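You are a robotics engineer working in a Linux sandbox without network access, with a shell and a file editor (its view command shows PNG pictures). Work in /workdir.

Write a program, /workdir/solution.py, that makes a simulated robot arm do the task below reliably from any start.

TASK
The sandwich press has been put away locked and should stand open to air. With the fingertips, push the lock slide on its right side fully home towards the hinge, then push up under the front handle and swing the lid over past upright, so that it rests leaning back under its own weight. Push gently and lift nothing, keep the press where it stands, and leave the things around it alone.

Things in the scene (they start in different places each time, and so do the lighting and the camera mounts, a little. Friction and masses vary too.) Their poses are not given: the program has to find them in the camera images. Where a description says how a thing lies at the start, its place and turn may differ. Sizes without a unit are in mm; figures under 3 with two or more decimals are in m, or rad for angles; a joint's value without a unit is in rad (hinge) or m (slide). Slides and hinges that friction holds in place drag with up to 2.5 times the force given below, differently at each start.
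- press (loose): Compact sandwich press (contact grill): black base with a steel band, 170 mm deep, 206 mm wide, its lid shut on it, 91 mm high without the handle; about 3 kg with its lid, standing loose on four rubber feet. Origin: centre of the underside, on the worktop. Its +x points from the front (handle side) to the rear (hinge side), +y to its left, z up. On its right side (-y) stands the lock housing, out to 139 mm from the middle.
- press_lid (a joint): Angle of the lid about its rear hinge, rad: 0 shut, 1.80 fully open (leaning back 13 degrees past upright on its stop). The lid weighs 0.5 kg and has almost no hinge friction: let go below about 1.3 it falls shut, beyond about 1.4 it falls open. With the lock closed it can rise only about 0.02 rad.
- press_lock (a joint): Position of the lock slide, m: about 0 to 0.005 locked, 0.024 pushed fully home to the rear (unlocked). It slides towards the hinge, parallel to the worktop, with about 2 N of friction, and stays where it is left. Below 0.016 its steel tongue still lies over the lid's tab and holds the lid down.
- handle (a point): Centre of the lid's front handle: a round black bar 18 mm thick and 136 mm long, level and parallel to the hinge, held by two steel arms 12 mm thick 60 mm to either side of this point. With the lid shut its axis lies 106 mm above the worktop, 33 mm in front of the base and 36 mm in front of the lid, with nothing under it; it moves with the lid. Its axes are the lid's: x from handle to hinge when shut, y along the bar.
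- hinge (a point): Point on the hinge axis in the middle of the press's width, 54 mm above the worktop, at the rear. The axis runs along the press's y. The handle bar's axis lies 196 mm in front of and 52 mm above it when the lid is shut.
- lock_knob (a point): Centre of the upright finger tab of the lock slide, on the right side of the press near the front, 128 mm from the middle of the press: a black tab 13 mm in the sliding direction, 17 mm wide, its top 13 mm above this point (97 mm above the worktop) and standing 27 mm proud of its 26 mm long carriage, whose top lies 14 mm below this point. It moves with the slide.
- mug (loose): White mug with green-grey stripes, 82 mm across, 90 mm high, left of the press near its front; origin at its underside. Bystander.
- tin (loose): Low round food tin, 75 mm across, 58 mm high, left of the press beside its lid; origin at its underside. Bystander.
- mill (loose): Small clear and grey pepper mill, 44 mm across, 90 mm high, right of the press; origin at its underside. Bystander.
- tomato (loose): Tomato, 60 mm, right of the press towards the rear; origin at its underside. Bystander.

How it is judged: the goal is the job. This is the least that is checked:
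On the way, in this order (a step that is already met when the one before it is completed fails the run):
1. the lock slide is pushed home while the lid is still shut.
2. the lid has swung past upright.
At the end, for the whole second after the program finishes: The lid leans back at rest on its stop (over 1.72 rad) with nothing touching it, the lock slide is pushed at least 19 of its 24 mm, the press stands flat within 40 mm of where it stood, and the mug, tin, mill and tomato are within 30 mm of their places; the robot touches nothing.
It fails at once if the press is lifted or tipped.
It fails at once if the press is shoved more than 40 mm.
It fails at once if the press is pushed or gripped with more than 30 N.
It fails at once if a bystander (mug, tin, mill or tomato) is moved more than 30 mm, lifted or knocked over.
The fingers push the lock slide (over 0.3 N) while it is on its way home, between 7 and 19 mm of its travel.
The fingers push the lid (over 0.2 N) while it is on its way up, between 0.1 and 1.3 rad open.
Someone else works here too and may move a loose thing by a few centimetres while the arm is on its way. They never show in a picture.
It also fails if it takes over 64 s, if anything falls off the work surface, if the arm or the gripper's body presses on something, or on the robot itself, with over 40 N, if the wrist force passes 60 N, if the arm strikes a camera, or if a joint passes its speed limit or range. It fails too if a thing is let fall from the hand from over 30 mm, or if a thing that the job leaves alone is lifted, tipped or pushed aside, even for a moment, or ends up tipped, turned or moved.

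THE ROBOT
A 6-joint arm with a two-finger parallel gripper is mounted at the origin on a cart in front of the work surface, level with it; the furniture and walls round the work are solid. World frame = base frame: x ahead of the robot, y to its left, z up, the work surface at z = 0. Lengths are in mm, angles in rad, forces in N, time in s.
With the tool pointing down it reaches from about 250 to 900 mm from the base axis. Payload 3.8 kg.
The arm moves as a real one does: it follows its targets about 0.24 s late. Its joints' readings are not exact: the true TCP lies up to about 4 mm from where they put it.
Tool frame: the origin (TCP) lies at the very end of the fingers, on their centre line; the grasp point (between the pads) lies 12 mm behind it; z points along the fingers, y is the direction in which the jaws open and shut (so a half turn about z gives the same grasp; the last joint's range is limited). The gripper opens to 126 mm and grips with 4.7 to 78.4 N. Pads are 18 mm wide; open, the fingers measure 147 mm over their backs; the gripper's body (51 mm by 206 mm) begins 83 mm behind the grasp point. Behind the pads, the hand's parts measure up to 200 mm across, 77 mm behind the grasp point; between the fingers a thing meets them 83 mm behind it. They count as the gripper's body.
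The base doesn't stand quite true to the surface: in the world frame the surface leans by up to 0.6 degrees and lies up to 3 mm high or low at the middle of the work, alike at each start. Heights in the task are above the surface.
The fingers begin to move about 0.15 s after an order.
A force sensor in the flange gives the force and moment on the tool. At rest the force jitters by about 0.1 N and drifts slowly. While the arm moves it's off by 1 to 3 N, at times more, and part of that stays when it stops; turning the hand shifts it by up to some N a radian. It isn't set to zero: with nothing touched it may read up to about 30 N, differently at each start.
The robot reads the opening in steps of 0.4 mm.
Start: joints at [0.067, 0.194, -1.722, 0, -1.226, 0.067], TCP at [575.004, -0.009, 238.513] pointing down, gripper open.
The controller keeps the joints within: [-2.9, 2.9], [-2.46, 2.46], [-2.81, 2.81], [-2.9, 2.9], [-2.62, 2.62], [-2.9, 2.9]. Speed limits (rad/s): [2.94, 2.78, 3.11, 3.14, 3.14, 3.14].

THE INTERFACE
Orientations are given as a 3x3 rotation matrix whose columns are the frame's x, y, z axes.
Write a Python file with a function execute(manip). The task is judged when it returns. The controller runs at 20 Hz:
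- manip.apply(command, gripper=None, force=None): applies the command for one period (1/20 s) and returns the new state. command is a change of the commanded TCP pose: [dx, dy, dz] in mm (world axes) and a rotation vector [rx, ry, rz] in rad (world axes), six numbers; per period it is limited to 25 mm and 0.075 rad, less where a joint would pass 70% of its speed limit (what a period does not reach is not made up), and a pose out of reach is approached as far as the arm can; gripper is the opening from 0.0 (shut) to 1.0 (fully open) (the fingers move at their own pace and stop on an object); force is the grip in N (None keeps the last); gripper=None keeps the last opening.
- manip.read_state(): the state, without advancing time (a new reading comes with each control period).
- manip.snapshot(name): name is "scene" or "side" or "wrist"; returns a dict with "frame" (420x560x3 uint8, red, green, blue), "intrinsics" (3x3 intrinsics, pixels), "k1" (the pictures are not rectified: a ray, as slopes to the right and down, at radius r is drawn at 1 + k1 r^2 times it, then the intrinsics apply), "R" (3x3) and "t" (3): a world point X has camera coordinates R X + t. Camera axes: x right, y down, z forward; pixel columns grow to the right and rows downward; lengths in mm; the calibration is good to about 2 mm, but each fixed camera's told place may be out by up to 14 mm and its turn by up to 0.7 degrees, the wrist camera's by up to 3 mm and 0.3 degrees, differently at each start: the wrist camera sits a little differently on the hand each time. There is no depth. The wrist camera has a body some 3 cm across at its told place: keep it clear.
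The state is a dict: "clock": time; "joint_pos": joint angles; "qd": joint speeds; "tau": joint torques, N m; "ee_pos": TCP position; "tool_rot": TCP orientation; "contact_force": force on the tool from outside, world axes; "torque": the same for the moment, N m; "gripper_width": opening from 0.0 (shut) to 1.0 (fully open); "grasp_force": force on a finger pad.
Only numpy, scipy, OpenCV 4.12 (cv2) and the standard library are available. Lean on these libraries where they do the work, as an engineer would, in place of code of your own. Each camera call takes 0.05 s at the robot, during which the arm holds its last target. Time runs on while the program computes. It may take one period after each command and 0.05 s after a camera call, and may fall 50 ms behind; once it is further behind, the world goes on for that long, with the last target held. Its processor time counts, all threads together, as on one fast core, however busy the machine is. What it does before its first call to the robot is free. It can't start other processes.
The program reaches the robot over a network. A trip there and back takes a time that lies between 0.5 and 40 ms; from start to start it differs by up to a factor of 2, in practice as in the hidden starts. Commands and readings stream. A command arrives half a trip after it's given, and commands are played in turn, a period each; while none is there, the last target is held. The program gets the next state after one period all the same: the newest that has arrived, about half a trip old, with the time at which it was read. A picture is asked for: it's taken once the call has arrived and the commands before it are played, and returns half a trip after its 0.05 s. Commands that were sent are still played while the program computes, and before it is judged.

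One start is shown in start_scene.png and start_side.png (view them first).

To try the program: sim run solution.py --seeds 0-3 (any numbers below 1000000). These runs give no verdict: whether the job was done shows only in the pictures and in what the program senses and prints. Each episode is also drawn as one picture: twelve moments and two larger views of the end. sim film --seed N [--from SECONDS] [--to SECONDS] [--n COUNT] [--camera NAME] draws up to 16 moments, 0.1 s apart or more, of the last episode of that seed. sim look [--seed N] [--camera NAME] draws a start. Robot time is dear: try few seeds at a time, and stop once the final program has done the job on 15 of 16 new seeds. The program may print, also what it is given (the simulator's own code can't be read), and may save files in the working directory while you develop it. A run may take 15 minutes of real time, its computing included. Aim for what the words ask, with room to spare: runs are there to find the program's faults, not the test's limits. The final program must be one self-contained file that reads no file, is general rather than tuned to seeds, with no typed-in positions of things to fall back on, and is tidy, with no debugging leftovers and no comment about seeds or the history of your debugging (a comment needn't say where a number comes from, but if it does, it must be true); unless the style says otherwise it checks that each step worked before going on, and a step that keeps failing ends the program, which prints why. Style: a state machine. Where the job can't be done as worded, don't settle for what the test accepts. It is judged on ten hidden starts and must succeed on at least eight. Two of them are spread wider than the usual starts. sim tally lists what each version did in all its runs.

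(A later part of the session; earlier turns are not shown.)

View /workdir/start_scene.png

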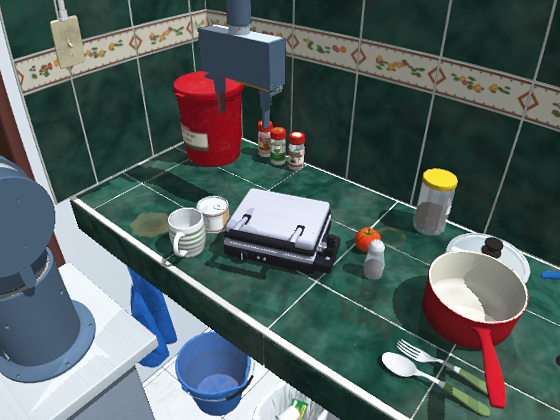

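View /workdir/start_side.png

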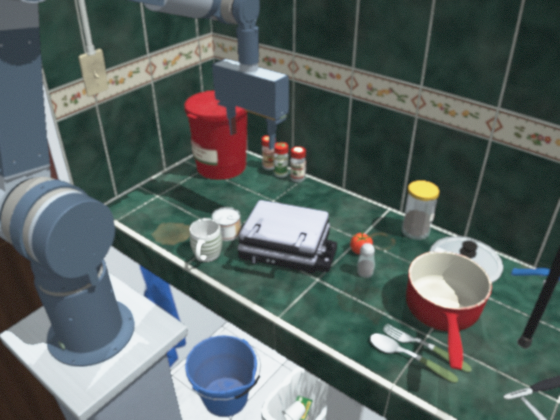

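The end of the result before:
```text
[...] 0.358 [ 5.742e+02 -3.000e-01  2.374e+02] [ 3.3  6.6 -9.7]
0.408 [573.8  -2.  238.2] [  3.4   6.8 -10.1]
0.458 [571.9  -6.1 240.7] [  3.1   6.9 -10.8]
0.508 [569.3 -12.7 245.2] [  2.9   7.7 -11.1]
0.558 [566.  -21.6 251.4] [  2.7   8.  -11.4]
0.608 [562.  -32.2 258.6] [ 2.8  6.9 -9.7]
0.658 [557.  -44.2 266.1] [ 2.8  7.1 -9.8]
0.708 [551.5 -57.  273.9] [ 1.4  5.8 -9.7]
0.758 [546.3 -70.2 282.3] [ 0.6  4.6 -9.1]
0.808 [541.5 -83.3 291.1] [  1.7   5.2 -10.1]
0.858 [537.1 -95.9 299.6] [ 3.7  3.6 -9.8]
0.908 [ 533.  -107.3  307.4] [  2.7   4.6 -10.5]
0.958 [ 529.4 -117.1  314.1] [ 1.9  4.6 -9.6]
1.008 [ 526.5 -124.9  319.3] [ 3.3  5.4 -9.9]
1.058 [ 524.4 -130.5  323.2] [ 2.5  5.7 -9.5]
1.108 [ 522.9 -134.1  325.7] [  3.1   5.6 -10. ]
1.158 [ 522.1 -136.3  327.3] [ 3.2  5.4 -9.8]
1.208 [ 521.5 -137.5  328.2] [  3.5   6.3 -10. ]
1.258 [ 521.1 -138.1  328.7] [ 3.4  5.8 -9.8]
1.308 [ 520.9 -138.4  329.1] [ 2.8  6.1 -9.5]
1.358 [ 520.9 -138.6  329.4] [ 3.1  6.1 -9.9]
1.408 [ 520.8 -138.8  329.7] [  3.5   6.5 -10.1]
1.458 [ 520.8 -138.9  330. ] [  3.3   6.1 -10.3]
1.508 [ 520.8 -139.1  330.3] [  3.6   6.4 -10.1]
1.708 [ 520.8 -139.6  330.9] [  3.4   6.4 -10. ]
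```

```bash
cd /workdir; cat > solution.py <<'E'
"""Unlock the sandwich press and swing its lid open, with the tips of the shut fingers.

Lengths are in mm, angles in rad, forces in N. A press pose is (x, y, z, yaw) in the world.
"""
import cv2
import numpy as np
from scipy.ndimage import gaussian_filter1d, map_coordinates
from scipy.optimize import least_squares
from scipy.spatial.transform import Rotation

# The press, in its own frame.
LID_FRONT, LID_REAR, LID_SIDE = -82.5, 73.0, 97.5
LID_TOP_EDGE, LID_LOW_EDGE = 86.0, 76.0
HINGE = np.array([78.0, 0.0, 54.0])
HANDLE = np.array([-118.0, 0.0, 106.0])
BAR_RADIUS, ARM_Y, ARM_RADIUS = 9.0, 60.0, 6.0
KNOB_X, KNOB_Y, KNOB_HALF = -57.0, -128.0, 6.5
SLIDE_TRAVEL = 24.0

# The robot.
PERIOD = 0.05
FINGER_HALF = np.array([9.0, 10.5])
TOOL_DOWN = np.diag([1.0, -1.0, -1.0])
JOINT_RANGE = np.array([2.9, 2.46, 2.81, 2.9, 2.62, 2.9])
HAND_BOXES = [((10, 12, 0), (12, 24, -70)), ((16, 62, -68), (16, 62, -95)), ((26, 103, -93), (26, 103, -130))]

# The motions.
SURVEY_POINT = (-55.0, -15.0, 330.0)
TRAVEL_HEIGHT, PUSH_HEIGHT = 140.0, 82.0
STANDOFF = 10.0
FINGER_DEPTH = 22.0
RELEASE_ANGLE = 1.62
MAX_TRIES = 4


def turn(axis, angle):
    return Rotation.from_rotvec(np.eye(3)["xyz".index(axis)] * angle).as_matrix()


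def to_world(pose, points):
    return np.asarray(points, float) @ turn("z", pose[3]).T + pose[:3]


def to_press(pose, points):
    return (np.asarray(points, float) - pose[:3]) @ turn("z", pose[3])


def with_lid(points, angle):
    """Where points of the shut lid are when it stands open by `angle`."""
    return (np.asarray(points, float) - HINGE) @ turn("y", angle).T + HINGE


# ---------------------------------------------------------------- vision

class Picture:
    """A calibrated picture, reduced to a map of bare steel (1) against worktop or black (0)."""

    def __init__(self, manip, name):
        shot = manip.snapshot(name)
        self.R, self.t = np.asarray(shot["R"]), np.asarray(shot["t"])
        self.K, self.k1 = np.asarray(shot["intrinsics"]), shot["k1"]
        self.centre = -self.R.T @ self.t
        self.grey = shot["frame"].min(axis=2).astype(np.float32)
        self.clear = np.zeros(self.grey.shape, np.uint8)
        self.clear[3:-3, 3:-3] = 1
        if name == "wrist":
            self._mask_hand(manip.read_state())
        dark, bright = np.percentile(self.grey[self.clear > 0], [20, 98])
        low, high = dark + 0.14 * (bright - dark), dark + 0.34 * (bright - dark)
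        self.steel = np.clip((self.grey - low) / max(high - low, 1.0), 0, 1).astype(np.float32)

    def _mask_hand(self, state):
        for box in HAND_BOXES:
            corners = np.array([(i * x, j * y, z) for x, y, z in box for i in (-1, 1) for j in (-1, 0, 1)])
            pixels = self.project(corners @ np.asarray(state["tool_rot"]).T + state["ee_pos"])
            cv2.fillConvexPoly(self.clear, cv2.convexHull(pixels.astype(np.int32)), 0)
        self.clear = cv2.erode(self.clear, np.ones((13, 13), np.uint8))

    def project(self, points):
        cam = points @ self.R.T + self.t
        ray = cam[..., :2] / np.maximum(cam[..., 2:], 1.0)
        radius2 = np.minimum((ray ** 2).sum(axis=-1, keepdims=True), 1.5)
        return ray * (1 + self.k1 * radius2) * np.diag(self.K)[:2] + self.K[:2, 2]

    def sample(self, image, points):
        """The values of `image` at world points, and whether each point is in plain view."""
        where = np.moveaxis(self.project(points), -1, 0)[::-1]
        return map_coordinates(image, where, order=1), map_coordinates(self.clear, where, order=0) > 0


def lid_template(yaw, cell, reach=150.0):
    """Top view of the lid: positive on the steel, negative around it and on the arms' mounts."""
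    axis = np.arange(-reach, reach + cell / 2, cell)
    gx, gy = np.meshgrid(axis, axis, indexing="ij")
    x, y = gx * np.cos(yaw) + gy * np.sin(yaw), np.abs(gy * np.cos(yaw) - gx * np.sin(yaw))
    outside = np.maximum.reduce([LID_FRONT - x, x - LID_REAR, y - LID_SIDE])
    rim = (outside > 2) & (outside < 18)
    return ((outside < 0) / (outside < 0).sum() - rim / rim.sum()).astype(np.float32)


def search_press(picture, cell=5.0):
    """Best match of the lid's shape over the reach of the arm, handle towards the robot."""
    xs, ys = np.arange(200.0, 1000.0, cell), np.arange(-650.0, 650.0, cell)
    grid = np.stack(np.meshgrid(xs, ys, [LID_TOP_EDGE], indexing="ij"), axis=-1)[:, :, 0]
    steel, seen = picture.sample(picture.steel, grid)
    top_view = np.where(seen, steel, 0.4).astype(np.float32)
    best_score, best_pose = -1.0, None
    for yaw in np.arange(-1.4, 1.41, 0.1):
        template = lid_template(yaw, cell)
        _, score, _, (col, row) = cv2.minMaxLoc(cv2.matchTemplate(top_view, template, cv2.TM_CCORR))
        if score > best_score:
            half = len(template) // 2
            best_score, best_pose = score, np.array([xs[row + half], ys[col + half], 0.0, yaw])
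    return best_pose, best_score


def lid_edges(eye):
    """Points on the steel's outline seen from `eye`, and their normals pointing off the steel."""
    edges = []

    def add(start, end, normal, count):
        edges.extend((*point, *normal, 0.0) for point in np.linspace(start, end, count))

    def add_side(start, end, normal, count):
        faces_eye = np.dot(eye[:2] - start, normal) > 0
        z = LID_LOW_EDGE if faces_eye else LID_TOP_EDGE
        add((*start, z), (*end, z), normal, count)

    add_side((LID_FRONT, -42), (LID_FRONT, 42), (-1, 0), 16)
    add_side((LID_REAR, -85), (LID_REAR, 85), (1, 0), 22)
    for side in (-1, 1):
        add_side((LID_FRONT, side * 76), (LID_FRONT, side * 88), (-1, 0), 4)
        add_side((-22 if side < 0 else -70, side * LID_SIDE), (62, side * LID_SIDE), (0, side), 18)
        add((-37.5, side * 56, 95), (-37.5, side * 64, 95), (-1, 0), 4)
        for flank in (-1, 1):
            y = side * ARM_Y + flank * ARM_RADIUS
            add((-106, y, 104), (-92, y, 102), (0, flank), 3)
            y = side * ARM_Y + flank * 8
            add((-47, y, 94), (-41, y, 94), (0, -flank), 2)
    edges = np.array(edges)
    return edges[:, :3], edges[:, 3:]


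def fit_press(picture, guess):
    """Fit the shut lid's outline near `guess`. Returns the pose, or None if it is not there."""
    pose = np.array(guess, float)
    for reach in (14.0, 7.0, 4.0):
        points, normals = lid_edges(to_press(pose, picture.centre))
        steps = np.arange(-reach, reach + 0.1, 0.5)
        probes = to_world(pose, points[:, None] + steps[:, None] * normals[:, None])
        profile, seen = picture.sample(picture.steel, probes)
        drop = -gaussian_filter1d(profile, 2.0, axis=1, order=1, mode="nearest")
        pick = (drop * np.exp(-0.5 * (steps / reach) ** 2)).argmax(axis=1)
        rows = np.arange(len(points))
        seen = seen.all(axis=1)
        found = seen & (drop[rows, pick] > 0.04)
        if found.sum() < 15:
            return None
        rays = probes[rows, pick][found] - picture.centre
        points, normals = points[found], normals[found]

        def misfit(trial):
            eye, local = to_press(trial, picture.centre), rays @ turn("z", trial[3])
            hits = eye + local * ((points[:, 2] - eye[2]) / local[:, 2])[:, None]
            return np.append(((hits - points) * normals).sum(axis=1), [0.25 * (trial[2] - guess[2])] * 4)

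        fit = least_squares(misfit, pose, loss="cauchy", f_scale=reach / 4, x_scale=[1, 1, 1, 0.01])
        pose = fit.x
    good = np.abs(fit.fun[:-4]) < 2.0
    both_ways = (np.abs(normals[good, :2]).sum(axis=0) >= 5).all()
    print("fit", pose.round(3), good.sum(), seen.sum())
    return pose if both_ways and good.sum() > 0.7 * seen.sum() else None


# ---------------------------------------------------------------- the arm

def forward_kinematics(q):
    rot = turn("z", q[0])
    pos = rot @ [0.0, 15.4, 309.6]
    for axis, angle, link in (("y", q[1], (0, 0, 459.8)), ("y", -q[2], (0, 0, 515.7)),
                              ("z", q[3], (0, -54.0, 0)), ("y", -q[4], (0, 0, 347.9))):
        rot = rot @ turn(axis, angle)
        pos = pos + rot @ link
    return pos, rot @ turn("z", q[5] + np.pi)


def inverse_kinematics(pos, rot, start):
    def error(q):
        p, r = forward_kinematics(q)
        return np.append((p - pos) / 300, r - rot)
    return least_squares(error, start, method="lm", xtol=1e-4, ftol=1e-4).x


class Arm:
    """Smooth, force-guarded moves of the shut hand."""

    def __init__(self, manip):
        self.manip = manip
        self.state = manip.read_state()
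        self.pos, self.rot = np.array(self.state["ee_pos"]), np.array(self.state["tool_rot"])
        self.rest_force = np.array(self.state["contact_force"])

    @property
    def force(self):
        return self.state["contact_force"] - self.rest_force

    def step(self, pos, rot):
        command = np.append(pos - self.pos, Rotation.from_matrix(rot @ self.rot.T).as_rotvec())
        self.state = self.manip.apply(command, gripper=0.0, force=15.0)
        self.pos, self.rot = np.array(pos), rot

    def settle(self):
        """Wait for the arm to stand still, then take its pose and force as the references."""
        forces = []
        for count in range(30):
            self.step(self.pos, self.rot)
            forces.append(self.state["contact_force"])
            if count >= 7 and np.abs(self.state["qd"]).max() < 0.012:
                break
        self.rest_force = np.mean(forces[-3:], axis=0)
        self.pos, self.rot = np.array(self.state["ee_pos"]), np.array(self.state["tool_rot"])

    def follow(self, path, seconds, limit=10.0):
        """Trace path(0..1) -> (pos, rot). On a force over `limit`, give way and return False."""
        count = int(np.ceil(seconds / PERIOD))
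        for share in (1 - np.cos(np.linspace(0, np.pi, count + 1)[1:])) / 2:
            self.step(*path(share))
            if np.linalg.norm(self.force) > limit:
                self.give_way()
                return False
        return True

    def give_way(self):
        away = 4.0 * self.force / np.linalg.norm(self.force)
        pos, rot = self.state["ee_pos"] + away, np.array(self.state["tool_rot"])
        self.step(pos, rot)

    def move(self, pos, rot, speed=200.0, limit=10.0):
        """Straight move at a mean `speed` in mm/s."""
        pos0, rot0 = self.pos, self.rot
        spin = Rotation.from_matrix(rot @ rot0.T).as_rotvec()
        seconds = max(np.linalg.norm(pos - pos0) / speed, np.linalg.norm(spin) / 0.6, 0.4)
        return self.follow(lambda s: (pos0 + s * (pos - pos0), Rotation.from_rotvec(s * spin).as_matrix() @ rot0),
                           seconds, limit)


def upright_hand(pose, point):
    return to_world(pose, point), turn("z", pose[3]) @ TOOL_DOWN


def hand_at_bar(pose, angle, tilt, skew, gap, depth=FINGER_DEPTH):
    """Hand pose with the fingers' flank `gap` from the bar and their tips `depth` past it.

    The lid stands at `angle`; the fingers lean by `tilt` towards the press, turned by `skew`.
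    """
    rot = turn("z", skew) @ turn("y", -tilt) @ TOOL_DOWN
    along = rot[:, 2] * [1, 0, 1]
    along /= np.linalg.norm(along)
    normal = np.array([-along[2], 0.0, along[0]])
    flank = np.abs(normal @ rot[:, :2]) @ FINGER_HALF
    tip = with_lid(HANDLE, angle) - (BAR_RADIUS + flank + gap) * normal + depth * rot[:, 2]
    return to_world(pose, tip), turn("z", pose[3]) @ rot


def choose_lean(pose, joints):
    """The largest tilt under the handle that keeps clear of the joint limits and a straight wrist."""
    for tilt in np.radians([45, 40, 35, 30, 25, 20]):
        for skew in (0.0, 0.35, -0.35):
            q = joints
            for share in (0.6, 1.0):
                q = inverse_kinematics(*hand_at_bar(pose, 0.0, share * tilt, skew, STANDOFF), q)
            if (np.abs(q) < JOINT_RANGE - 0.14).all() and q[4] < -0.4 and abs(q[3]) < 1.3:
                return tilt, skew
    return None


# ---------------------------------------------------------------- the job

class Job:
    """State machine: each state is a method that returns the next state, or None when done."""

    def __init__(self, manip):
        self.manip = manip
        self.arm = Arm(manip)
        self.pose = None

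    def run(self):
        arm = self.arm
        pose, score = search_press(Picture(self.manip, "scene")); print(pose, score)
        arm.move(*upright_hand(pose, SURVEY_POINT)); arm.settle()
        pic = Picture(self.manip, "wrist")
        pose, score = search_press(pic); print(pose, score)
        pose = fit_press(pic, pose)
        x0 = KNOB_X - KNOB_HALF - 9 - STANDOFF
        arm.move(*upright_hand(pose, (x0, KNOB_Y, TRAVEL_HEIGHT))); arm.settle()
        pose = fit_press(Picture(self.manip, "wrist"), pose)
        print(arm.move(*upright_hand(pose, (x0, KNOB_Y, PUSH_HEIGHT)), 50, 6)); arm.settle()
        pose = fit_press(Picture(self.manip, "wrist"), pose); Picture(self.manip, "scene")
        for x in np.arange(x0, x0 + STANDOFF + 24 + 8, 0.5):
            arm.step(*upright_hand(pose, (x, KNOB_Y, PUSH_HEIGHT)))
            f = arm.force @ turn("z", pose[3])
            print(round(x, 1), to_press(pose, arm.state["ee_pos"]).round(1), f.round(1))
            if f[0] < -8: break
        arm.move(*upright_hand(pose, (x - 12, KNOB_Y, PUSH_HEIGHT)), 50, 20)
        arm.move(*upright_hand(pose, (x0, KNOB_Y, TRAVEL_HEIGHT))); arm.settle()
        pose = fit_press(Picture(self.manip, "wrist"), pose); Picture(self.manip, "scene")
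        tilt, skew = choose_lean(pose, arm.state["joint_pos"]); print(tilt, skew, arm.state["clock"])
        arm.move(*hand_at_bar(pose, 0, 0, skew, STANDOFF, -34)); arm.settle()
        pose = fit_press(Picture(self.manip, "wrist"), pose)
        print(arm.move(*hand_at_bar(pose, 0, 0, skew, STANDOFF), 50, 6))
        print(arm.follow(lambda s: hand_at_bar(pose, 0, s * tilt, skew, STANDOFF), 1.8)); arm.settle()
        Picture(self.manip, "wrist"); Picture(self.manip, "scene")
        print(arm.state["joint_pos"], arm.state["clock"])
        print(arm.move(*hand_at_bar(pose, 0, tilt, skew, 0), 15, 7))
        ok = arm.follow(lambda s: hand_at_bar(pose, s * RELEASE_ANGLE, tilt * (1 - s * s), skew, 0), 7, 8); print(ok)
        arm.settle()
        Picture(self.manip, "wrist"); Picture(self.manip, "scene")
        if ok:
            arm.move(*upright_hand(pose, (60, 0, 300))); arm.settle()
            Picture(self.manip, "wrist"); Picture(self.manip, "scene")
            arm.move(*upright_hand(pose, (30, 0, 360))); arm.settle()
            Picture(self.manip, "wrist"); Picture(self.manip, "scene")


def execute(manip):
    Job(manip).run()
E
cat > hook.py <<'E'

_execute = execute
class _Rec:
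    def __init__(s,m): s.m=m; s.log=[]; s.pics=[]
    def apply(s,c,gripper=None,force=None):
        r=s.m.apply(c,gripper,force); s.log.append(dict(r,cmd=np.array(c))); return r
    def read_state(s): return s.m.read_state()
    def snapshot(s,n):
        d=s.m.snapshot(n); s.pics.append(dict(d,name=n,state=s.m.read_state())); return d
def execute(manip):
    import pickle,time
    r=_Rec(manip)
    try: _execute(r)
    finally:
        n='d/run_%d.pk'%(time.time()*10%1e7); pickle.dump((r.log,r.pics),open(n,'wb')); print(n)
E
cat > off.py <<'E'
import pickle,numpy as np,cv2,time
import solution as S
class Fake:
    def __init__(s,d): s.d=d
    def snapshot(s,n): return s.d
    def read_state(s): return s.d['state']
def pic(d): return S.Picture(Fake(d),d['name'])
def draw(d,pose):
    p=pic(d); im=(255*(d['frame'][:,:,::-1]/255.)**.7).astype('uint8').copy(); im[p.clear==0]//=2
    if pose is not None:
        for u in p.project(S.to_world(pose,S.lid_edges(S.to_press(pose,p.centre))[0])): cv2.circle(im,tuple(u.round().astype(int).tolist()),1,(0,0,255),-1)
    return im
def tile(ims,n=3):
    ims=ims+[ims[0]*0]*(-len(ims)%n); return np.vstack([np.hstack(ims[i:i+n]) for i in range(0,len(ims),n)])
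E
python3 -c "
from off import *
log,pics=pickle.load(open('d/survey0.pk','rb'))
ims=[]
for i in (0,1,3,6,7,10):
    t=time.time();p=pic(pics[i]);pose,sc=S.search_press(p);print(pose,sc,time.time()-t);f=S.fit_press(p,pose);print(time.time()-t)
    ims.append(draw(pics[i],pose if f is None else f))
cv2.imwrite('m.png',tile(ims))
t=time.time();print(S.choose_lean(np.array([531,-187,0,-.378]),log[0]['joint_pos']),time.time()-t)
"
```

View /workdir/m.png

```text
[ 520.  -210.     0.     1.2] 0.5823763608932495 0.17076587677001953
fit [ 563.181 -176.794  -41.955    1.182] 46 110
0.31619811058044434
[ 5.15e+02 -2.05e+02  0.00e+00 -4.00e-01] 0.5974825620651245 0.1038506031036377
fit [ 5.0064e+02 -2.0951e+02  1.6476e+01 -3.8700e-01] 66 110
0.16623926162719727
[ 5.3e+02 -1.9e+02  0.0e+00 -4.0e-01] 0.7392332553863525 0.07095217704772949
fit [ 5.31237e+02 -1.87012e+02  1.28300e+00 -3.76000e-01] 95 98
0.11627578735351562
[ 5.3e+02 -1.9e+02  0.0e+00 -4.0e-01] 0.7725110054016113 0.08725428581237793
fit [ 5.31946e+02 -1.87512e+02  7.15000e-01 -3.77000e-01] 103 105
0.1349649429321289
[ 5.35e+02 -1.85e+02  0.00e+00 -4.00e-01] 0.6988067626953125 0.07810711860656738
fit [ 5.32168e+02 -1.86650e+02  3.01900e+00 -3.80000e-01] 72 74
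0.12910032272338867
[ 5.30e+02 -1.85e+02  0.00e+00 -4.00e-01] 0.7446040511131287 0.07545661926269531
fit [ 5.31507e+02 -1.85788e+02 -5.84000e-01 -3.80000e-01] 79 81
0.1237180233001709
(np.float64(0.4363323129985824), -0.35) 0.7788124084472656
```

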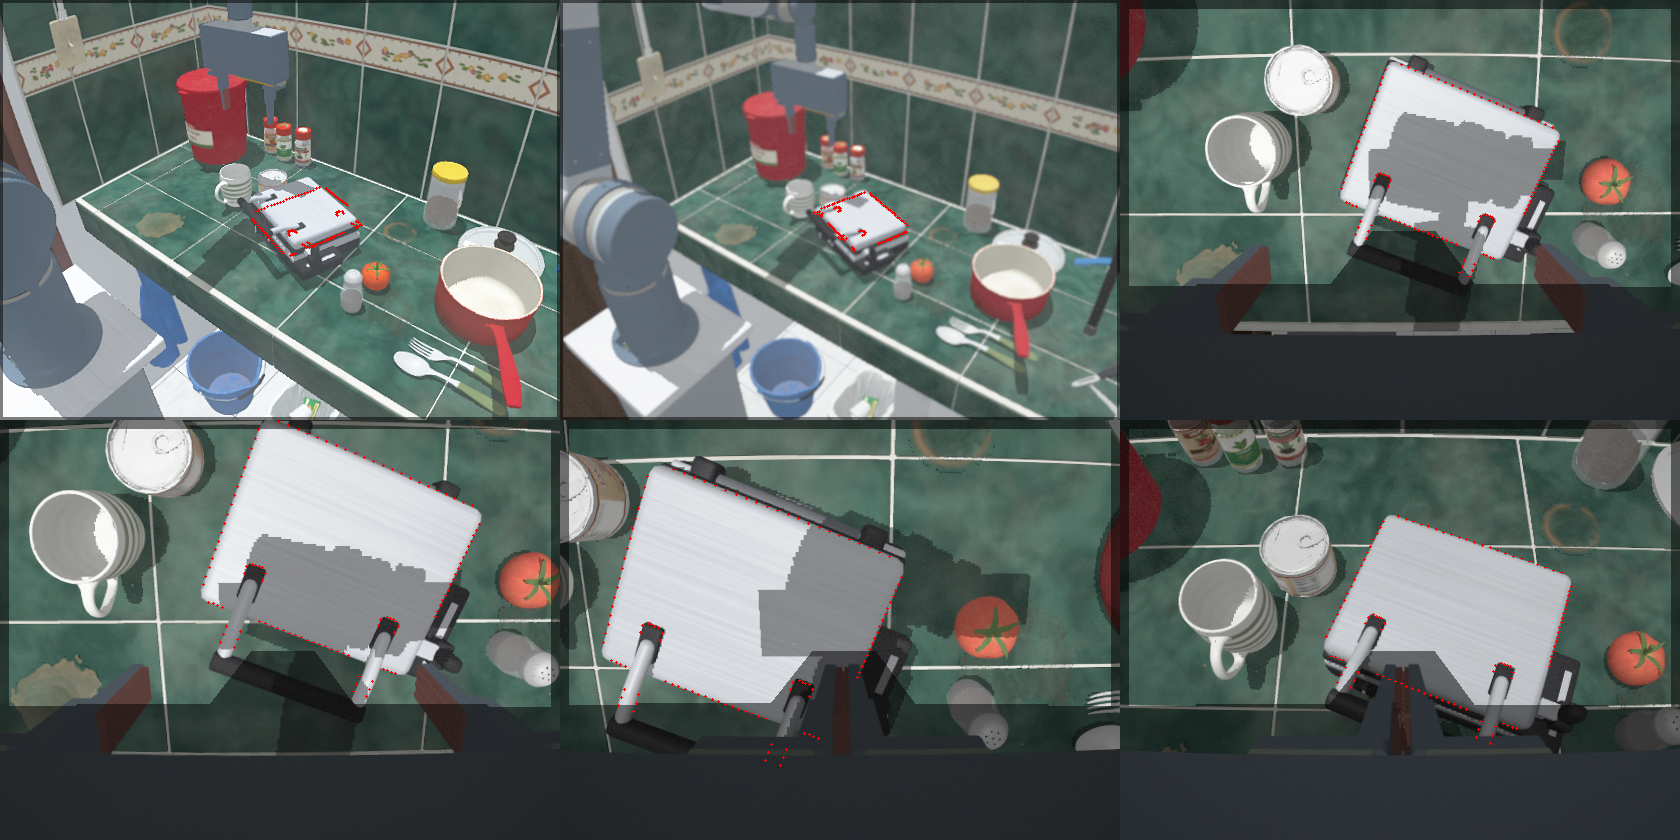

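```bash
cd /workdir; for s in $(seq 14 40); do sim look --seed $s --camera scene; done >/dev/null; cat > dist.py <<'E'
from off import *
log,pics=pickle.load(open('d/survey0.pk','rb'))
d0=pics[0];sift=cv2.SIFT_create();k0,f0=sift.detectAndCompute(d0['frame'],None)
ims=[]
for i in range(4,44):
    im=cv2.imread(f'pics/look_{i}.png')[:,:,::-1].copy();k,f=sift.detectAndCompute(im,None)
    m=[a for a,b in cv2.BFMatcher().knnMatch(f,f0,k=2) if a.distance<.75*b.distance]
    H,_=cv2.findHomography(np.float32([k[a.queryIdx].pt for a in m]),np.float32([k0[a.trainIdx].pt for a in m]),cv2.RANSAC,3)
    d=dict(d0,frame=cv2.warpPerspective(im,H,(560,420)));p=pic(d);pose,sc=S.search_press(p);print(i-3,pose.round(2),round(sc,2))
    ims.append(draw(d,pose)[130:320,170:420])
cv2.imwrite('m.png',tile(ims,7))
E
python3 dist.py; python3 -c "
import solution as S,numpy as np
for pose in ([531,-187,0,-.378],[490,-150,0,-.3],[500,-100,0,-.6],[600,-150,0,-.25]):
  print(pose)
  for t in (30,35,40,45,50):
    o=''
    for sk in(-.7,-.35,0,.35,.7):
      q=np.array([0,.19,-1.72,0,-1.2,0])
      for sh in(0,.3,.6,.8,1): q=S.inverse_kinematics(*S.hand_at_bar(np.array(pose,float),0,np.radians(t)*sh,sk,6),q)
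      o+=str(q[2:].round(2)).ljust(28)
    print(t,o)
"
```

View /workdir/m.png

```text
1 [ 5.90e+02 -1.25e+02  0.00e+00 -1.00e-01] 0.51
2 [ 545.  -150.     0.    -0.7] 0.58
3 [ 525.  -155.     0.     1.3] 0.59
4 [ 515.  -160.     0.     1.1] 0.56
5 [ 565. -120.    0.    1.] 0.58
6 [ 590.  -135.     0.     1.4] 0.56
7 [ 5.95e+02 -7.00e+01  0.00e+00 -2.00e-01] 0.6
8 [ 500.  -205.     0.     1.2] 0.56
9 [ 4.95e+02 -2.25e+02  0.00e+00  1.00e-01] 0.53
10 [ 530. -200.    0.    1.] 0.59
11 [ 535. -210.    0.    1.] 0.59
12 [ 535.  -125.     0.     1.3] 0.58
13 [520.  -85.    0.    1.3] 0.6
14 [510.   10.    0.   -0.8] 0.56
15 [540.  -70.    0.   -0.7] 0.62
16 [ 535. -265.    0.    1.] 0.57
17 [ 5.90e+02 -1.05e+02  0.00e+00  1.00e-01] 0.58
18 [ 510.  -110.     0.     1.1] 0.58
19 [595.  -85.    0.    1.2] 0.57
20 [ 555. -230.    0.    0.] 0.57
21 [ 545.  -200.     0.    -0.9] 0.61
22 [ 5.75e+02 -1.65e+02  0.00e+00  1.00e-01] 0.51
23 [ 490.  -210.     0.     0.9] 0.57
24 [ 5.65e+02 -5.50e+01  0.00e+00  1.00e-01] 0.59
25 [ 5.70e+02 -2.45e+02  0.00e+00 -2.00e-01] 0.58
26 [ 5.20e+02 -2.15e+02  0.00e+00 -1.00e-01] 0.6
27 [ 530.  -140.     0.     1.4] 0.57
28 [565. -85.   0.   1.] 0.6
29 [ 565.  -135.     0.     1.1] 0.61
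30 [ 495.  -260.     0.     1.3] 0.55
31 [ 635.  -235.     0.    -1.4] 0.53
32 [ 5.6e+02 -4.5e+01  0.0e+00  1.0e-01] 0.59
33 [ 495.  -210.     0.    -0.7] 0.58
34 [ 580. -120.    0.    0.] 0.56
35 [ 6.25e+02 -6.00e+01  0.00e+00  4.00e-01] 0.63
36 [ 530.  -170.     0.     1.2] 0.59
37 [ 545. -225.    0.    0.] 0.56
38 [ 590.  -175.     0.     1.4] 0.52
39 [575.  -85.    0.    1.4] 0.51
40 [ 530. -180.    0.    1.] 0.58
[531, -187, 0, -0.378]
30 [-2.55 -0.92 -0.61  1.93]   [-2.65 -1.01 -0.38  1.59]   [-2.65 -0.57 -0.19  0.73]   [-2.52  0.58 -0.33 -0.87]   [-2.43  0.78 -0.59 -1.52]   
35 [-2.59 -1.11 -0.64  2.15]   [-2.71 -1.42 -0.36  1.97]   [-2.75 -1.7  -0.    1.7 ]   [-2.54  0.93 -0.32 -1.29]   [-2.45  0.98 -0.62 -1.77]   
40 [-2.62 -1.28 -0.69  2.35]   [-2.75 -1.8  -0.4   2.33]   [-2.78 -1.92 -0.01  1.91]   [-2.57  1.32 -0.37 -1.77]   [-2.47  1.15 -0.67 -2.01]   
45 [-2.63 -1.41 -0.76  2.53]   [-2.78 -2.09 -0.49  2.61]   [-2.7  -3.79 -0.22  3.65]   [-2.61  1.62 -0.47 -2.16]   [-2.48  1.29 -0.75 -2.23]   
50 [-2.64 -1.52 -0.84  2.69]   [-2.79 -2.26 -0.63  2.8 ]   [-2.77 -3.6  -0.43  3.4 ]   [-2.64  1.82 -0.61 -2.46]   [-2.49  1.4  -0.83 -2.42]   
[490, -150, 0, -0.3]
30 [-2.67 -0.89 -0.63  1.91]   [-2.76 -0.92 -0.41  1.49]   [-2.74 -0.37 -0.24  0.51]   [-2.62  0.6  -0.41 -0.97]   [-2.52  0.77 -0.66 -1.6 ]   
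35 [-2.7  -1.08 -0.66  2.14]   [-2.82 -1.28 -0.38  1.84]   [-2.84 -0.84 -0.09  0.93]   [-2.64  0.9  -0.41 -1.34]   [-2.53  0.94 -0.7  -1.84]   
40 [-2.73 -1.24 -0.71  2.35]   [-2.87 -1.7  -0.39  2.22]   [-2.91 -1.4   0.04  1.36]   [-2.67  1.21 -0.46 -1.75]   [-2.54  1.08 -0.76 -2.07]   
45 [-2.75 -1.38 -0.78  2.54]   [-2.9  -2.06 -0.46  2.55]   [-2.97 -1.27  0.07  1.22]   [-2.7   1.45 -0.57 -2.11]   [-2.55  1.2  -0.83 -2.28]   
50 [-2.75 -1.48 -0.86  2.72]   [-2.91 -2.3  -0.6   2.8 ]   [-2.85  0.55  0.37 -0.35]   [-2.72  1.62 -0.7  -2.41]   [-2.55  1.29 -0.91 -2.46]   
[500, -100, 0, -0.6]
30 [-2.44 -0.69 -0.88  2.27]   [-2.57 -0.85 -0.72  2.06]   [-2.68 -0.96 -0.51  1.75]   [-2.75 -0.82 -0.29  1.18]   [-2.67  0.16 -0.27 -0.23]   
35 [-2.44 -0.77 -0.92  2.4 ]   [-2.6  -0.98 -0.75  2.25]   [-2.73 -1.22 -0.52  2.03]   [-2.83 -1.41 -0.2   1.69]   [-2.7   0.41 -0.17 -0.5 ]   
40 [-2.44 -0.84 -0.97  2.51]   [-2.61 -1.1  -0.8   2.42]   [-2.77 -1.46 -0.57  2.29]   [-2.84 -2.69 -0.09  2.74]   [-2.69  1.14 -0.2  -1.36]   
45 [-2.43 -0.9  -1.02  2.61]   [-2.62 -1.2  -0.86  2.57]   [-2.8  -1.67 -0.64  2.53]   [-2.86 -3.04 -0.22  3.07]   [-2.73  1.66 -0.35 -2.03]   
50 [-2.42 -0.94 -1.08  2.69]   [-2.62 -1.28 -0.93  2.7 ]   [-2.81 -1.82 -0.75  2.73]   [-2.89 -3.09 -0.43  3.11]   [-2.78  1.92 -0.52 -2.43]   
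[600, -150, 0, -0.25]
30 [-2.45 -0.96 -0.56  1.86]   [-2.54 -1.04 -0.32  1.52]   [-2.52 -0.39 -0.16  0.49]   [-2.39  0.65 -0.35 -0.99]   [-2.3   0.79 -0.6  -1.54]   
35 [-2.5  -1.18 -0.58  2.1 ]   [-2.6  -1.55 -0.29  1.99]   [-2.62 -1.26  0.    1.26]   [-2.41  0.99 -0.34 -1.38]   [-2.32  0.97 -0.62 -1.77]   
40 [-2.53 -1.38 -0.62  2.31]   [-2.64 -2.   -0.33  2.4 ]   [-2.48  1.35 -0.   -1.35]   [-2.44  1.35 -0.38 -1.81]   [-2.34  1.14 -0.67 -2.  ]   
45 [-2.55 -1.54 -0.69  2.5 ]   [-2.67 -2.28 -0.43  2.67]   [-2.59  0.43  0.25 -0.32]   [-2.48  1.63 -0.47 -2.18]   [-2.35  1.29 -0.74 -2.2 ]   
50 [-2.56 -1.65 -0.78  2.66]   [-2.69 -2.44 -0.57  2.84]   [-2.64  0.31  0.43 -0.17]   [-2.51  1.83 -0.59 -2.45]   [-2.36  1.4  -0.82 -2.37]
```

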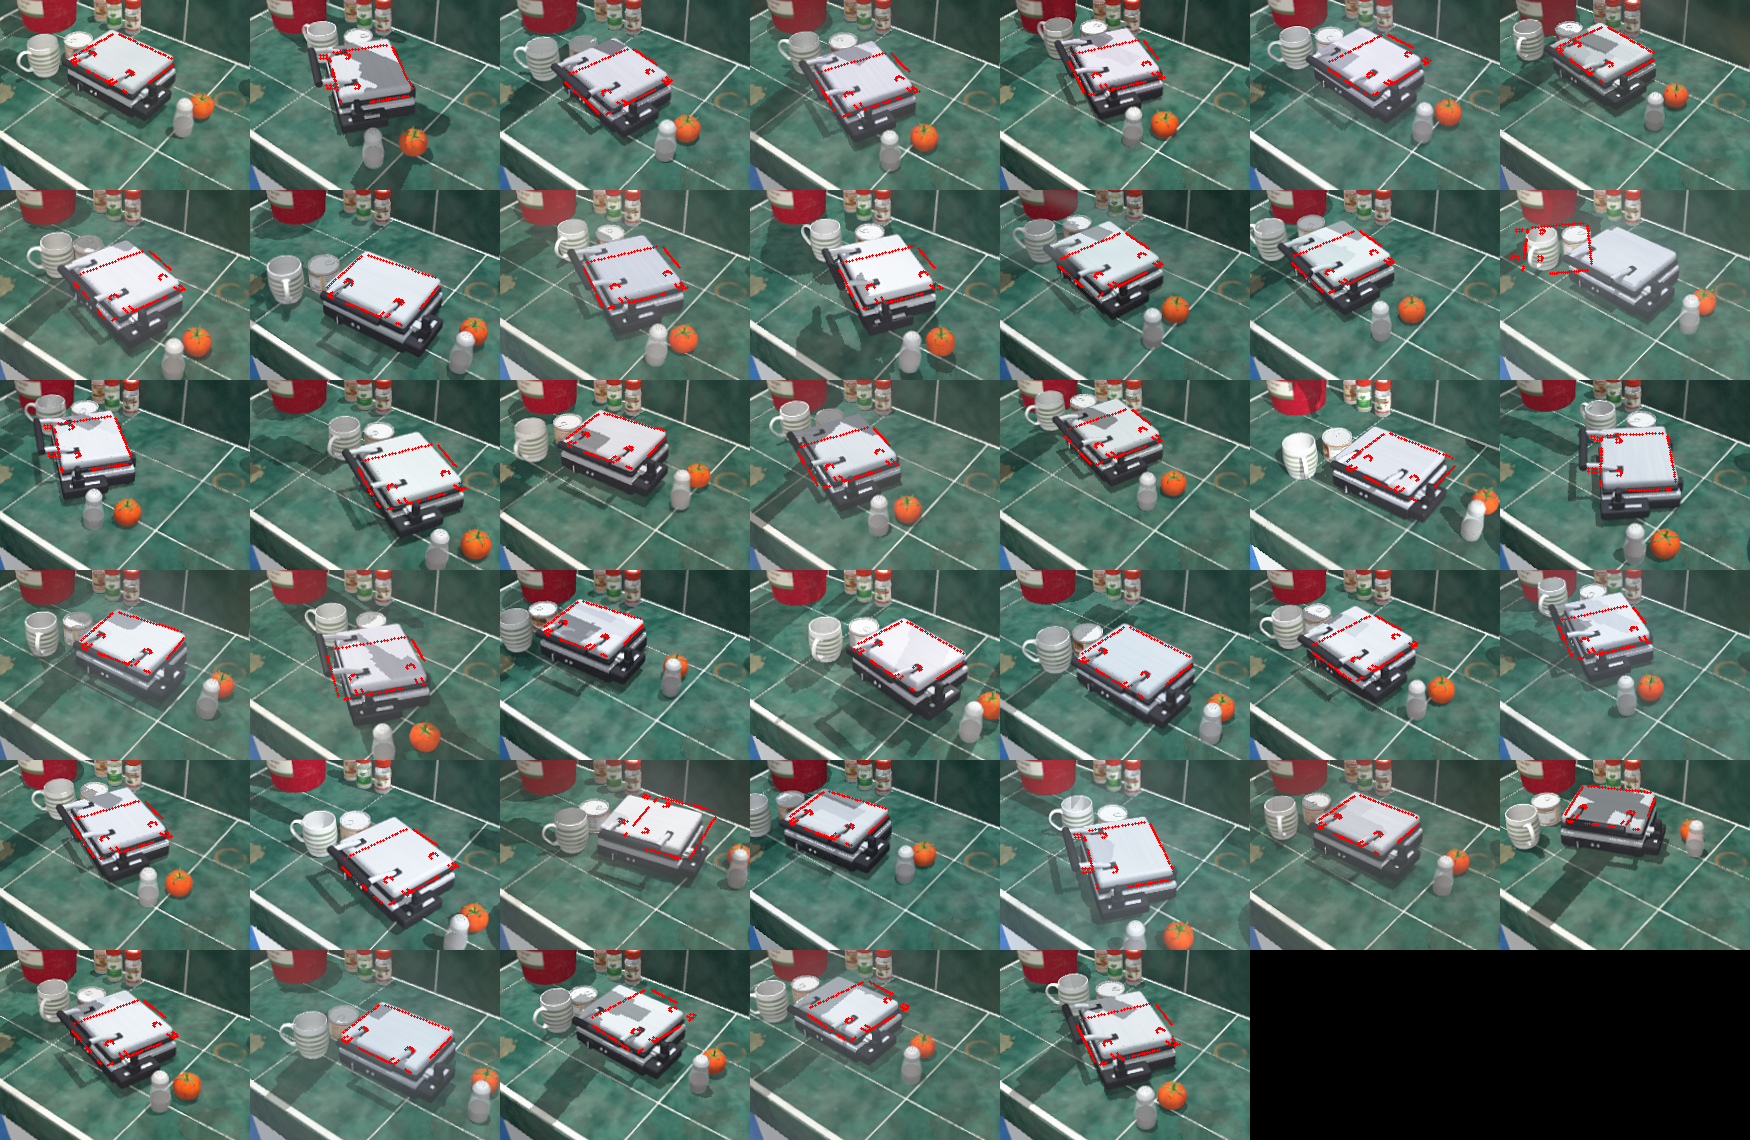

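```bash
cd /workdir; python3 - <<'E'
s=open('solution.py').read()
a=s.index('class Picture:');b=s.index('    def project')
s=s[:a]+'''class Picture:
    """A calibrated picture, reduced to one channel in which steel is bright and the worktop dark."""

    def __init__(self, manip, name):
        shot = manip.snapshot(name)
        self.R, self.t = np.asarray(shot["R"]), np.asarray(shot["t"])
        self.K, self.k1 = np.asarray(shot["intrinsics"]), shot["k1"]
        self.centre = -self.R.T @ self.t
        frame = shot["frame"].astype(np.float32)
        self.grey = np.maximum(frame.min(axis=2) - 0.5 * np.maximum(frame[..., 1] - frame[..., 0], 0), 0)
        self.clear = np.zeros(self.grey.shape, np.uint8)
        self.clear[3:-3, 3:-3] = 1
        if name == "wrist":
            cv2.fillPoly(self.clear, [np.array(HAND_OUTLINE, np.int32)], 0)
        dark, bright = np.percentile(self.grey[self.clear > 0], [20, 98])
        self.contrast = max(bright - dark, 40.0)

'''+s[b:]
a=s.index('    def sample');b=s.index('def lid_edges')
s=s[:a]+'''    def sample(self, points):
        """The brightness at world points, and whether each point is in plain view."""
        where = np.moveaxis(self.project(points), -1, 0)[::-1]
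        return map_coordinates(self.grey, where, order=1), map_coordinates(self.clear, where, order=0) > 0


def lid_template(yaw, cell, reach=150.0):
    """Top view of the shut lid: positive on the steel, negative on a rim around it."""
    axis = np.arange(-reach, reach + cell / 2, cell)
    gx, gy = np.meshgrid(axis, axis, indexing="ij")
    x, y = gx * np.cos(yaw) + gy * np.sin(yaw), gy * np.cos(yaw) - gx * np.sin(yaw)
    outside = np.maximum.reduce([LID_FRONT - x, x - LID_REAR, np.abs(y) - LID_SIDE])
    lid, rim = outside < 0, (outside > 2) & (outside < 25)
    return (lid / lid.sum() - 0.7 * rim / rim.sum()).astype(np.float32)


def search_press(picture, cell=5.0):
    """Poses within the arm's reach at which a lid-shaped patch of steel lies, best first."""
    xs, ys = np.arange(150.0, 1050.0, cell), np.arange(-700.0, 700.0, cell)
    grid = np.stack(np.meshgrid(xs, ys, [LID_TOP_EDGE], indexing="ij"), axis=-1)[:, :, 0]
    grey, seen = picture.sample(grid)
    span = (int(250 / cell),) * 2
    filled = cv2.medianBlur(np.where(seen, grey, 255).astype(np.uint8), 5)
    background = cv2.morphologyEx(filled, cv2.MORPH_OPEN, np.ones(span, np.uint8))
    steel = np.clip(((grey - background) / picture.contrast - 0.2) / 0.2, 0, 1)
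    steel = np.where(seen, steel, 0.3).astype(np.float32)
    matches = []
    for yaw in np.arange(-1.5, 1.21, 0.1):
        template = lid_template(yaw, cell)
        _, score, _, (col, row) = cv2.minMaxLoc(cv2.matchTemplate(steel, template, cv2.TM_CCORR))
        half = len(template) // 2
        matches.append((score, np.array([xs[row + half], ys[col + half], 0.0, yaw])))
    poses = []
    for score, pose in sorted(matches, key=lambda match: -match[0]):
        if score > 0.35 and all(abs(pose[3] - p[3]) > 0.5 or shift(pose, p) > 80 for p in poses):
            poses.append(pose)
    return poses[:3]


'''+s[b:]
s=s.replace('''picture.sample(picture.steel, probes)
''','''picture.sample(probes)
        profile = np.minimum((profile - profile.min(axis=1, keepdims=True)) / (0.3 * picture.contrast), 1)
''')
s=s.replace('''HAND_BOXES = [((10, 12, 0), (12, 24, -70)), ((16, 62, -68), (16, 62, -95)), ((26, 103, -93), (26, 103, -130))]''',
'''HAND_OUTLINE = [(0, 322), (110, 322), (125, 304), (226, 304), (255, 235), (313, 235), (342, 304),
                (440, 304), (455, 322), (560, 322), (560, 420), (0, 420)]  # pixels of the wrist picture''')
s=s.replace("return Rotation.from_rotvec(np.eye(3)[\"xyz\".index(axis)] * angle).as_matrix()","return cv2.Rodrigues(np.eye(3)[\"xyz\".index(axis)] * angle)[0]")
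s=s.replace('''def with_lid(''','''def shift(pose, other):
    """How far apart two press poses put the knob or the handle."""
    points = [(KNOB_X, KNOB_Y, 0.0), HANDLE]
    return np.linalg.norm((to_world(pose, points) - to_world(other, points))[:, :2], axis=1).max()


def with_lid(''')
s=s.replace("if score > 0.35 and all(abs(pose[3] - p[3]) > 0.5 or shift(pose, p) > 80 for p in poses):","if score > 0.35 and all(shift(pose, other) > 80 for other in poses):")
a=s.index('    for tilt in np.radians([45');b=s.index('# ---------------------------------------------------------------- the job')
s=s[:a]+'''    for tilt in np.radians([40, 35, 30, 25, 20]):
        for skew in (0.0, 0.3, -0.3, 0.55, -0.55):
            q = joints
            for share in (0.6, 1.0):
                q = inverse_kinematics(*hand_at_bar(pose, 0.0, share * tilt, skew, STANDOFF), q)
            if (np.abs(q) < JOINT_COMFORT).all() and q[4] < -0.35:
                return tilt, skew
    return None


'''+s[b:]
s=s.replace("JOINT_RANGE = np.array([2.9, 2.46, 2.81, 2.9, 2.62, 2.9])","JOINT_COMFORT = np.array([2.5, 2.0, 2.7, 1.3, 2.3, 2.5])  # well inside the joints' ranges")
s=s.replace('''pose, score = search_press(Picture(self.manip, "scene")); print(pose, score)
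''','''pose = search_press(Picture(self.manip, "scene"))[0]; print(pose); pose[3] = np.arctan2(pose[1], pose[0])
''').replace('''pose, score = search_press(pic); print(pose, score)
''','''pose = search_press(pic)[0]; print(pose)
''').replace("STANDOFF), 1.8)","STANDOFF), 2.5)")
open('solution.py','w').write(s)
E
sed -i 's/pose,sc=S.search_press(p);print(i-3,pose.round(2),round(sc,2))/ps=S.search_press(p);pose=ps[0];print(i-3,*[q[[0,1,3]].round(1).tolist() for q in ps])/' dist.py; python3 dist.py
python3 -c "
from off import *
log,pics=pickle.load(open('d/survey0.pk','rb'))
for i in (3,6,7,10):
    t=time.time();p=pic(pics[i])
    for pose in S.search_press(p): f=S.fit_press(p,pose)
    print(time.time()-t)
from collections import Counter
c=Counter();rng=np.random.default_rng(0);t=time.time()
for i in range(150):
    p=np.array([rng.uniform(470,640),rng.uniform(-280,-20),0,rng.uniform(-1.05,.55)]);l=S.choose_lean(p,log[0]['joint_pos']);c[l and (round(np.degrees(l[0])),l[1])]+=1
    if l is None or l[0]<.5:print(p.round(2),l)
print(c,(time.time()-t)/150)
"
```

```text
1 [590.0, -120.0, -0.1] [590.0, -145.0, -1.5] [575.0, -150.0, 1.1]
2 [545.0, -145.0, -0.7] [530.0, -150.0, 0.9] [590.0, -70.0, -0.3]
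3 [545.0, -140.0, -0.2] [535.0, -150.0, 1.2] [540.0, -160.0, -1.5]
4 [530.0, -145.0, -0.5] [520.0, -155.0, 1.1] [530.0, -150.0, -1.5]
5 [585.0, -110.0, -0.6] [570.0, -115.0, 1.0] [585.0, -110.0, -1.5]
6 [590.0, -120.0, -0.2] [585.0, -140.0, -1.5] [580.0, -130.0, 1.2]
7 [600.0, -60.0, -0.2] [580.0, -75.0, 1.2] [590.0, -80.0, -1.5]
8 [515.0, -190.0, -0.3] [500.0, -205.0, 1.2] [510.0, -195.0, -1.5]
9 [495.0, -225.0, 0.1] [505.0, -250.0, -1.5] [505.0, -240.0, -0.8]
10 [545.0, -185.0, -0.5] [530.0, -200.0, 1.0] [555.0, -170.0, -1.0]
11 [550.0, -190.0, -0.6] [525.0, -200.0, 1.0] [530.0, -215.0, 0.2]
12 [565.0, -105.0, -0.3] [545.0, -120.0, 1.2] [560.0, -110.0, -1.4]
13 [540.0, -70.0, -0.2] [530.0, -80.0, 1.2] [540.0, -75.0, -1.5]
14 [575.0, -140.0, -0.1] [575.0, -165.0, -1.5] [585.0, -155.0, 0.4]
15 [545.0, -65.0, -0.7] [525.0, -65.0, 0.8] [545.0, -60.0, -1.3]
16 [555.0, -250.0, -0.5] [530.0, -260.0, 1.1] [550.0, -255.0, -1.5]
17 [590.0, -100.0, 0.1] [595.0, -130.0, -1.5] [575.0, -140.0, 1.2]
18 [535.0, -100.0, -0.4] [520.0, -110.0, 1.1] [525.0, -105.0, -1.5]
19 [620.0, -75.0, -0.3] [600.0, -85.0, 1.2] [590.0, -105.0, 0.7]
20 [560.0, -195.0, 0.0] [570.0, -230.0, -1.5] [570.0, -210.0, 0.5]
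21 [550.0, -200.0, -0.8] [530.0, -195.0, 0.7] [550.0, -195.0, -1.4]
22 [575.0, -160.0, -0.1] [580.0, -190.0, -1.5] [585.0, -170.0, 0.4]
23 [510.0, -205.0, -0.7] [485.0, -205.0, 0.9] [555.0, -150.0, -0.2]
24 [565.0, -55.0, 0.1] [570.0, -85.0, -1.5] [575.0, -70.0, 0.6]
25 [575.0, -240.0, -0.2] [555.0, -255.0, 1.2] [570.0, -250.0, -1.4]
26 [525.0, -210.0, -0.1] [525.0, -235.0, -1.5] [510.0, -240.0, 1.2]
27 [550.0, -120.0, -0.1] [545.0, -145.0, -1.5] [535.0, -140.0, 1.2]
28 [590.0, -80.0, -0.6] [570.0, -85.0, 1.0] [565.0, -100.0, 0.4]
29 [565.0, -130.0, 1.1] [580.0, -120.0, -0.5] [555.0, -145.0, 0.6]
30 [520.0, -240.0, -0.3] [500.0, -255.0, 1.2] [510.0, -250.0, -1.5]
31 [630.0, -185.0, 0.2] [640.0, -210.0, -1.4] [645.0, -190.0, 0.8]
32 [560.0, -40.0, 0.1] [565.0, -70.0, -1.5] [575.0, -55.0, 0.6]
33 [500.0, -205.0, -0.7] [470.0, -205.0, 0.9] [540.0, -140.0, -0.2]
34 [585.0, -115.0, 0.0] [590.0, -140.0, -1.5] [580.0, -110.0, 1.2]
35 [625.0, -60.0, 0.4] [475.0, 55.0, -1.5] [635.0, -55.0, 0.9]
36 [550.0, -155.0, -0.3] [530.0, -165.0, 1.2] [545.0, -160.0, -1.5]
37 [545.0, -230.0, 0.0] [555.0, -255.0, -1.5] [555.0, -240.0, 0.5]
38 [590.0, -150.0, -0.1] [585.0, -175.0, -1.5] [570.0, -185.0, 1.2]
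39 [575.0, -60.0, -0.1] [575.0, -85.0, -1.5] [580.0, -80.0, 0.4]
40 [550.0, -165.0, -0.6] [525.0, -170.0, 1.0] [520.0, -190.0, 0.4]
fit [ 5.31254e+02 -1.87017e+02  2.39100e+00 -3.74000e-01] 104 107
fit [ 518.184 -154.655   -3.744    1.189] 43 93
fit [ 538.926 -167.999   21.26     0.62 ] 25 95
0.28228092193603516
fit [ 5.31870e+02 -1.87362e+02  2.33600e+00 -3.75000e-01] 108 108
fit [ 529.526 -173.339    0.787    0.794] 14 92
fit [ 5.32798e+02 -2.00335e+02 -4.25000e-01 -1.53900e+00] 18 92
0.22961091995239258
fit [ 5.32428e+02 -1.87294e+02  4.45100e+00 -3.79000e-01] 88 90
fit [ 523.485 -165.966   20.576    1.179] 43 77
fit [ 533.098 -176.011    6.568    0.73 ] 21 83
0.26882028579711914
fit [ 5.30999e+02 -1.85772e+02  4.27000e-01 -3.78000e-01] 86 87
fit [ 523.44  -153.443   -8.049    1.189] 43 82
fit [ 523.81  -198.392    7.771   -1.509] 21 81
0.2321772575378418
Counter({(40, 0.0): 75, (40, 0.3): 26, (40, -0.3): 18, (40, 0.55): 15, (40, -0.55): 14, (35, 0.55): 1, (35, -0.55): 1}) 0.054397961298624675
```

```bash
cd /workdir; cat solution.py hook.py > dev.py; sim run dev.py --seeds 0
```

```text
seed 0: ran (20.92 s)
  peaks (forces smoothed over 0.04 s; joint_speed as a share of its limit): {'wrist_N': 17.28, 'joint_speed': 0.4}
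  printed:
    [ 5.40e+02 -1.95e+02  0.00e+00 -4.00e-01]
    [ 5.35e+02 -1.85e+02  0.00e+00 -4.00e-01]
    fit [ 5.32176e+02 -1.86490e+02  3.61200e+00 -3.78000e-01] 104 110
    fit [ 5.33417e+02 -1.87706e+02  4.33400e+00 -3.83000e-01] 47 48
    True
    fit [ 5.33836e+02 -1.88144e+02  4.03100e+00 -3.81000e-01] 34 34
    -82.5 [ -84.  -128.3   81.2] [-0.3 -0.3  0.3]
    -82.0 [ -84.  -128.3   81.2] [-0.4 -0.4 -0. ]
    -81.5 [ -84.1 -128.3   81.1] [-0.1 -0.3  0.1]
    -81.0 [ -84.2 -128.3   80.9] [ 0.1 -0.4  0.4]
    -80.5 [ -84.3 -128.3   80.6] [ 0.2 -0.2 -0.2]
    -80.0 [ -84.5 -128.2   80.2] [-0.2  0.1  0.5]
    -79.5 [ -84.7 -128.2   79.8] [-0.3  0.3  0.1]
    -79.0 [ -84.9 -128.2   79.4] [-0.3 -0.6  0.1]
    -78.5 [ -84.5 -128.2   79.2] [-0.2 -0.3  0.2]
    -78.0 [ -83.5 -128.4   79.5] [0.  0.1 0.5]
    -77.5 [ -82.1 -128.6   80. ] [-0.3  0.4  0.4]
    -77.0 [ -80.7 -128.8   80.5] [0.3 0.2 0.2]
    -76.5 [ -79.5 -128.9   80.9] [ 0.7 -0.7  0.3]
    -76.0 [ -78.5 -128.7   81.1] [ 0.3 -0.1  0.1]
    -75.5 [ -77.6 -128.5   81.3] [-0.1  0.7 -0.1]
    -75.0 [ -76.9 -128.3   81.3] [ 0.   0.5 -0. ]
    -74.5 [ -76.3 -128.1   81.3] [0.1 0.2 0.1]
    -74.0 [ -75.6 -127.9   81.4] [ 0.1  0.2 -0.2]
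    -73.5 [ -75.  -127.9   81.4] [-0.2  0.5  0.1]
    -73.0 [ -74.3 -127.8   81.4] [-0.   0.4 -0. ]
    -72.5 [ -73.9 -127.8   81.5] [-0.2  0.4 -0. ]
    -72.0 [ -73.8 -127.7   81.5] [-0.4  0.5 -0.2]
    -71.5 [ -73.4 -127.7   81.5] [-0.1  0.1 -0.3]
    -71.0 [ -73.  -127.6   81.5] [-0.2  0.  -0.4]
    -70.5 [ -72.6 -127.6   81.5] [-0.4  0.1 -0.4]
    -70.0 [ -72.1 -127.6   81.5] [ 0.1  0.3 -0.3]
    -69.5 [ -71.7 -127.6   81.5] [ 0.1  0.4 -0.1]
    -69.0 [ -71.2 -127.6   81.5] [-0.1  0.1 -0.1]
    -68.5 [ -70.7 -127.6   81.5] [-0.6 -0.2  0.1]
    -68.0 [ -70.3 -127.6   81.5] [-0.3 -0.4 -0.2]
    -67.5 [ -69.8 -127.6   81.5] [-0.2  0.3 -0.2]
    -67.0 [ -69.3 -127.6   81.5] [-0.   0.6  0.3]
    -66.5 [ -69.2 -127.6   81.5] [-2.9 -0.1  2.5]
    -66.0 [ -69.  -127.6   81.5] [-4.1 -0.3  4.1]
    -65.5 [ -68.5 -127.6   81.5] [-3.8 -0.3  3.6]
    -65.0 [ -68.  -127.6   81.5] [-4.2  0.1  3.3]
    -64.5 [ -67.4 -127.6   81.5] [-4.5  0.4  3.5]
    -64.0 [ -66.8 -127.6   81.5] [-4.3 -0.1  3.3]
    -63.5 [ -66.2 -127.6   81.5] [-4.  -0.2  3.2]
    -63.0 [ -65.5 -127.6   81.5] [-4.1 -0.   3. ]
    -62.5 [ -64.9 -127.6   81.5] [-4.5  0.4  2.9]
    -62.0 [ -64.4 -127.6   81.5] [-4.   0.7  3.5]
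    -61.5 [ -63.8 -127.6   81.5] [-3.7  0.5  2.6]
    -61.0 [ -63.6 -127.6   81.5] [-4.1 -0.   2.6]
    -60.5 [ -63.1 -127.6   81.5] [-3.4  0.1  2.2]
    -60.0 [ -62.6 -127.6   81.5] [-3.5 -0.   2.3]
    -59.5 [ -62.  -127.6   81.5] [-3.9 -0.1  2.5]
    -59.0 [ -61.5 -127.6   81.5] [-3.7  0.   2.2]
    -58.5 [ -61.  -127.6   81.5] [-3.6  0.4  1.8]
    -58.0 [ -60.5 -127.6   81.5] [-3.2  0.4  2. ]
    -57.5 [ -60.  -127.6   81.5] [-3.4  0.5  1.7]
    -57.0 [ -59.5 -127.6   81.5] [-3.4  0.6  1.6]
    -56.5 [ -59.  -127.6   81.5] [-3.6  0.7  1.6]
    -56.0 [ -58.5 -127.6   81.5] [-3.4  0.9  1.6]
    -55.5 [ -58.  -127.6   81.5] [-3.2  0.7  1.2]
    -55.0 [ -57.5 -127.6   81.5] [-3.2  0.5  1.8]
    -54.5 [ -57.  -127.6   81.5] [-3.5  0.8  1.6]
    -54.0 [ -56.4 -127.6   81.5] [-3.6  0.4  1.3]
    -53.5 [ -55.9 -127.6   81.5] [-3.6  0.2  1.5]
    -53.0 [ -55.4 -127.6   81.5] [-3.3  0.7  1. ]
    -52.5 [ -54.9 -127.6   81.5] [-3.2  0.7  1.2]
    -52.0 [ -54.4 -127.6   81.5] [-3.6  0.4  1.1]
    -51.5 [ -53.9 -127.6   81.5] [-3.9  0.5  1.5]
    -51.0 [ -53.4 -127.6   81.5] [-3.2  0.4  1.2]
    -50.5 [ -52.9 -127.6   81.5] [-3.9  0.1  1.4]
    -50.0 [ -52.4 -127.6   81.5] [-3.6 -0.4  1.3]
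    -49.5 [ -51.9 -127.6   81.5] [-4.  -0.   1.2]
    -49.0 [ -51.4 -127.6   81.5] [-3.8  0.4  1.1]
    -48.5 [ -50.9 -127.6   81.5] [-3.8  0.8  0.7]
    -48.0 [ -50.4 -127.6   81.5] [-3.6  0.6  0.9]
    -47.5 [ -49.9 -127.6   81.5] [-3.6 -0.   0.3]
    -47.0 [ -49.4 -127.6   81.5] [-3.7 -0.1  0. ]
    -46.5 [ -48.9 -127.6   81.5] [-3.6  0.1  0.6]
    -46.0 [ -48.4 -127.6   81.5] [-3.4  0.9  0.2]
    -45.5 [ -47.9 -127.6   81.5] [-3.6  0.5  0.1]
    -45.0 [ -47.4 -127.6   81.5] [-3.8  0.5 -0.2]
    -44.5 [ -46.9 -127.6   81.5] [-3.7  0.3  0.2]
    -44.0 [ -46.4 -127.6   81.5] [-3.6  0.1  0. ]
    -43.5 [ -45.9 -127.6   81.5] [-3.9  0.2  0.2]
    -43.0 [ -45.4 -127.6   81.5] [-4.3 -0.  -0.2]
    -42.5 [ -45.1 -127.6   81.5] [-6.3 -0.5  1.7]
    -42.0 [ -45.1 -127.6   81.5] [-7.7 -0.5  4. ]
    -41.5 [ -45.  -127.6   81.5] [-9.6 -1.2  5.7]
    fit [ 5.33449e+02 -1.87820e+02  4.75700e+00 -3.83000e-01] 47 48
    0.6981317007977318 0.55 10.5083
    fit [ 5.31917e+02 -1.87701e+02  2.02200e+00 -3.76000e-01] 50 54
    True
    True
    [-0.71407487 -0.07540336 -2.52262617  1.23151544 -0.55639881 -1.93525132] 16.2667
    True
    False
    d/run_2168900.pk
seed 0 drawn, picture: /workdir/pics/film_2_0.png
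1 run
```

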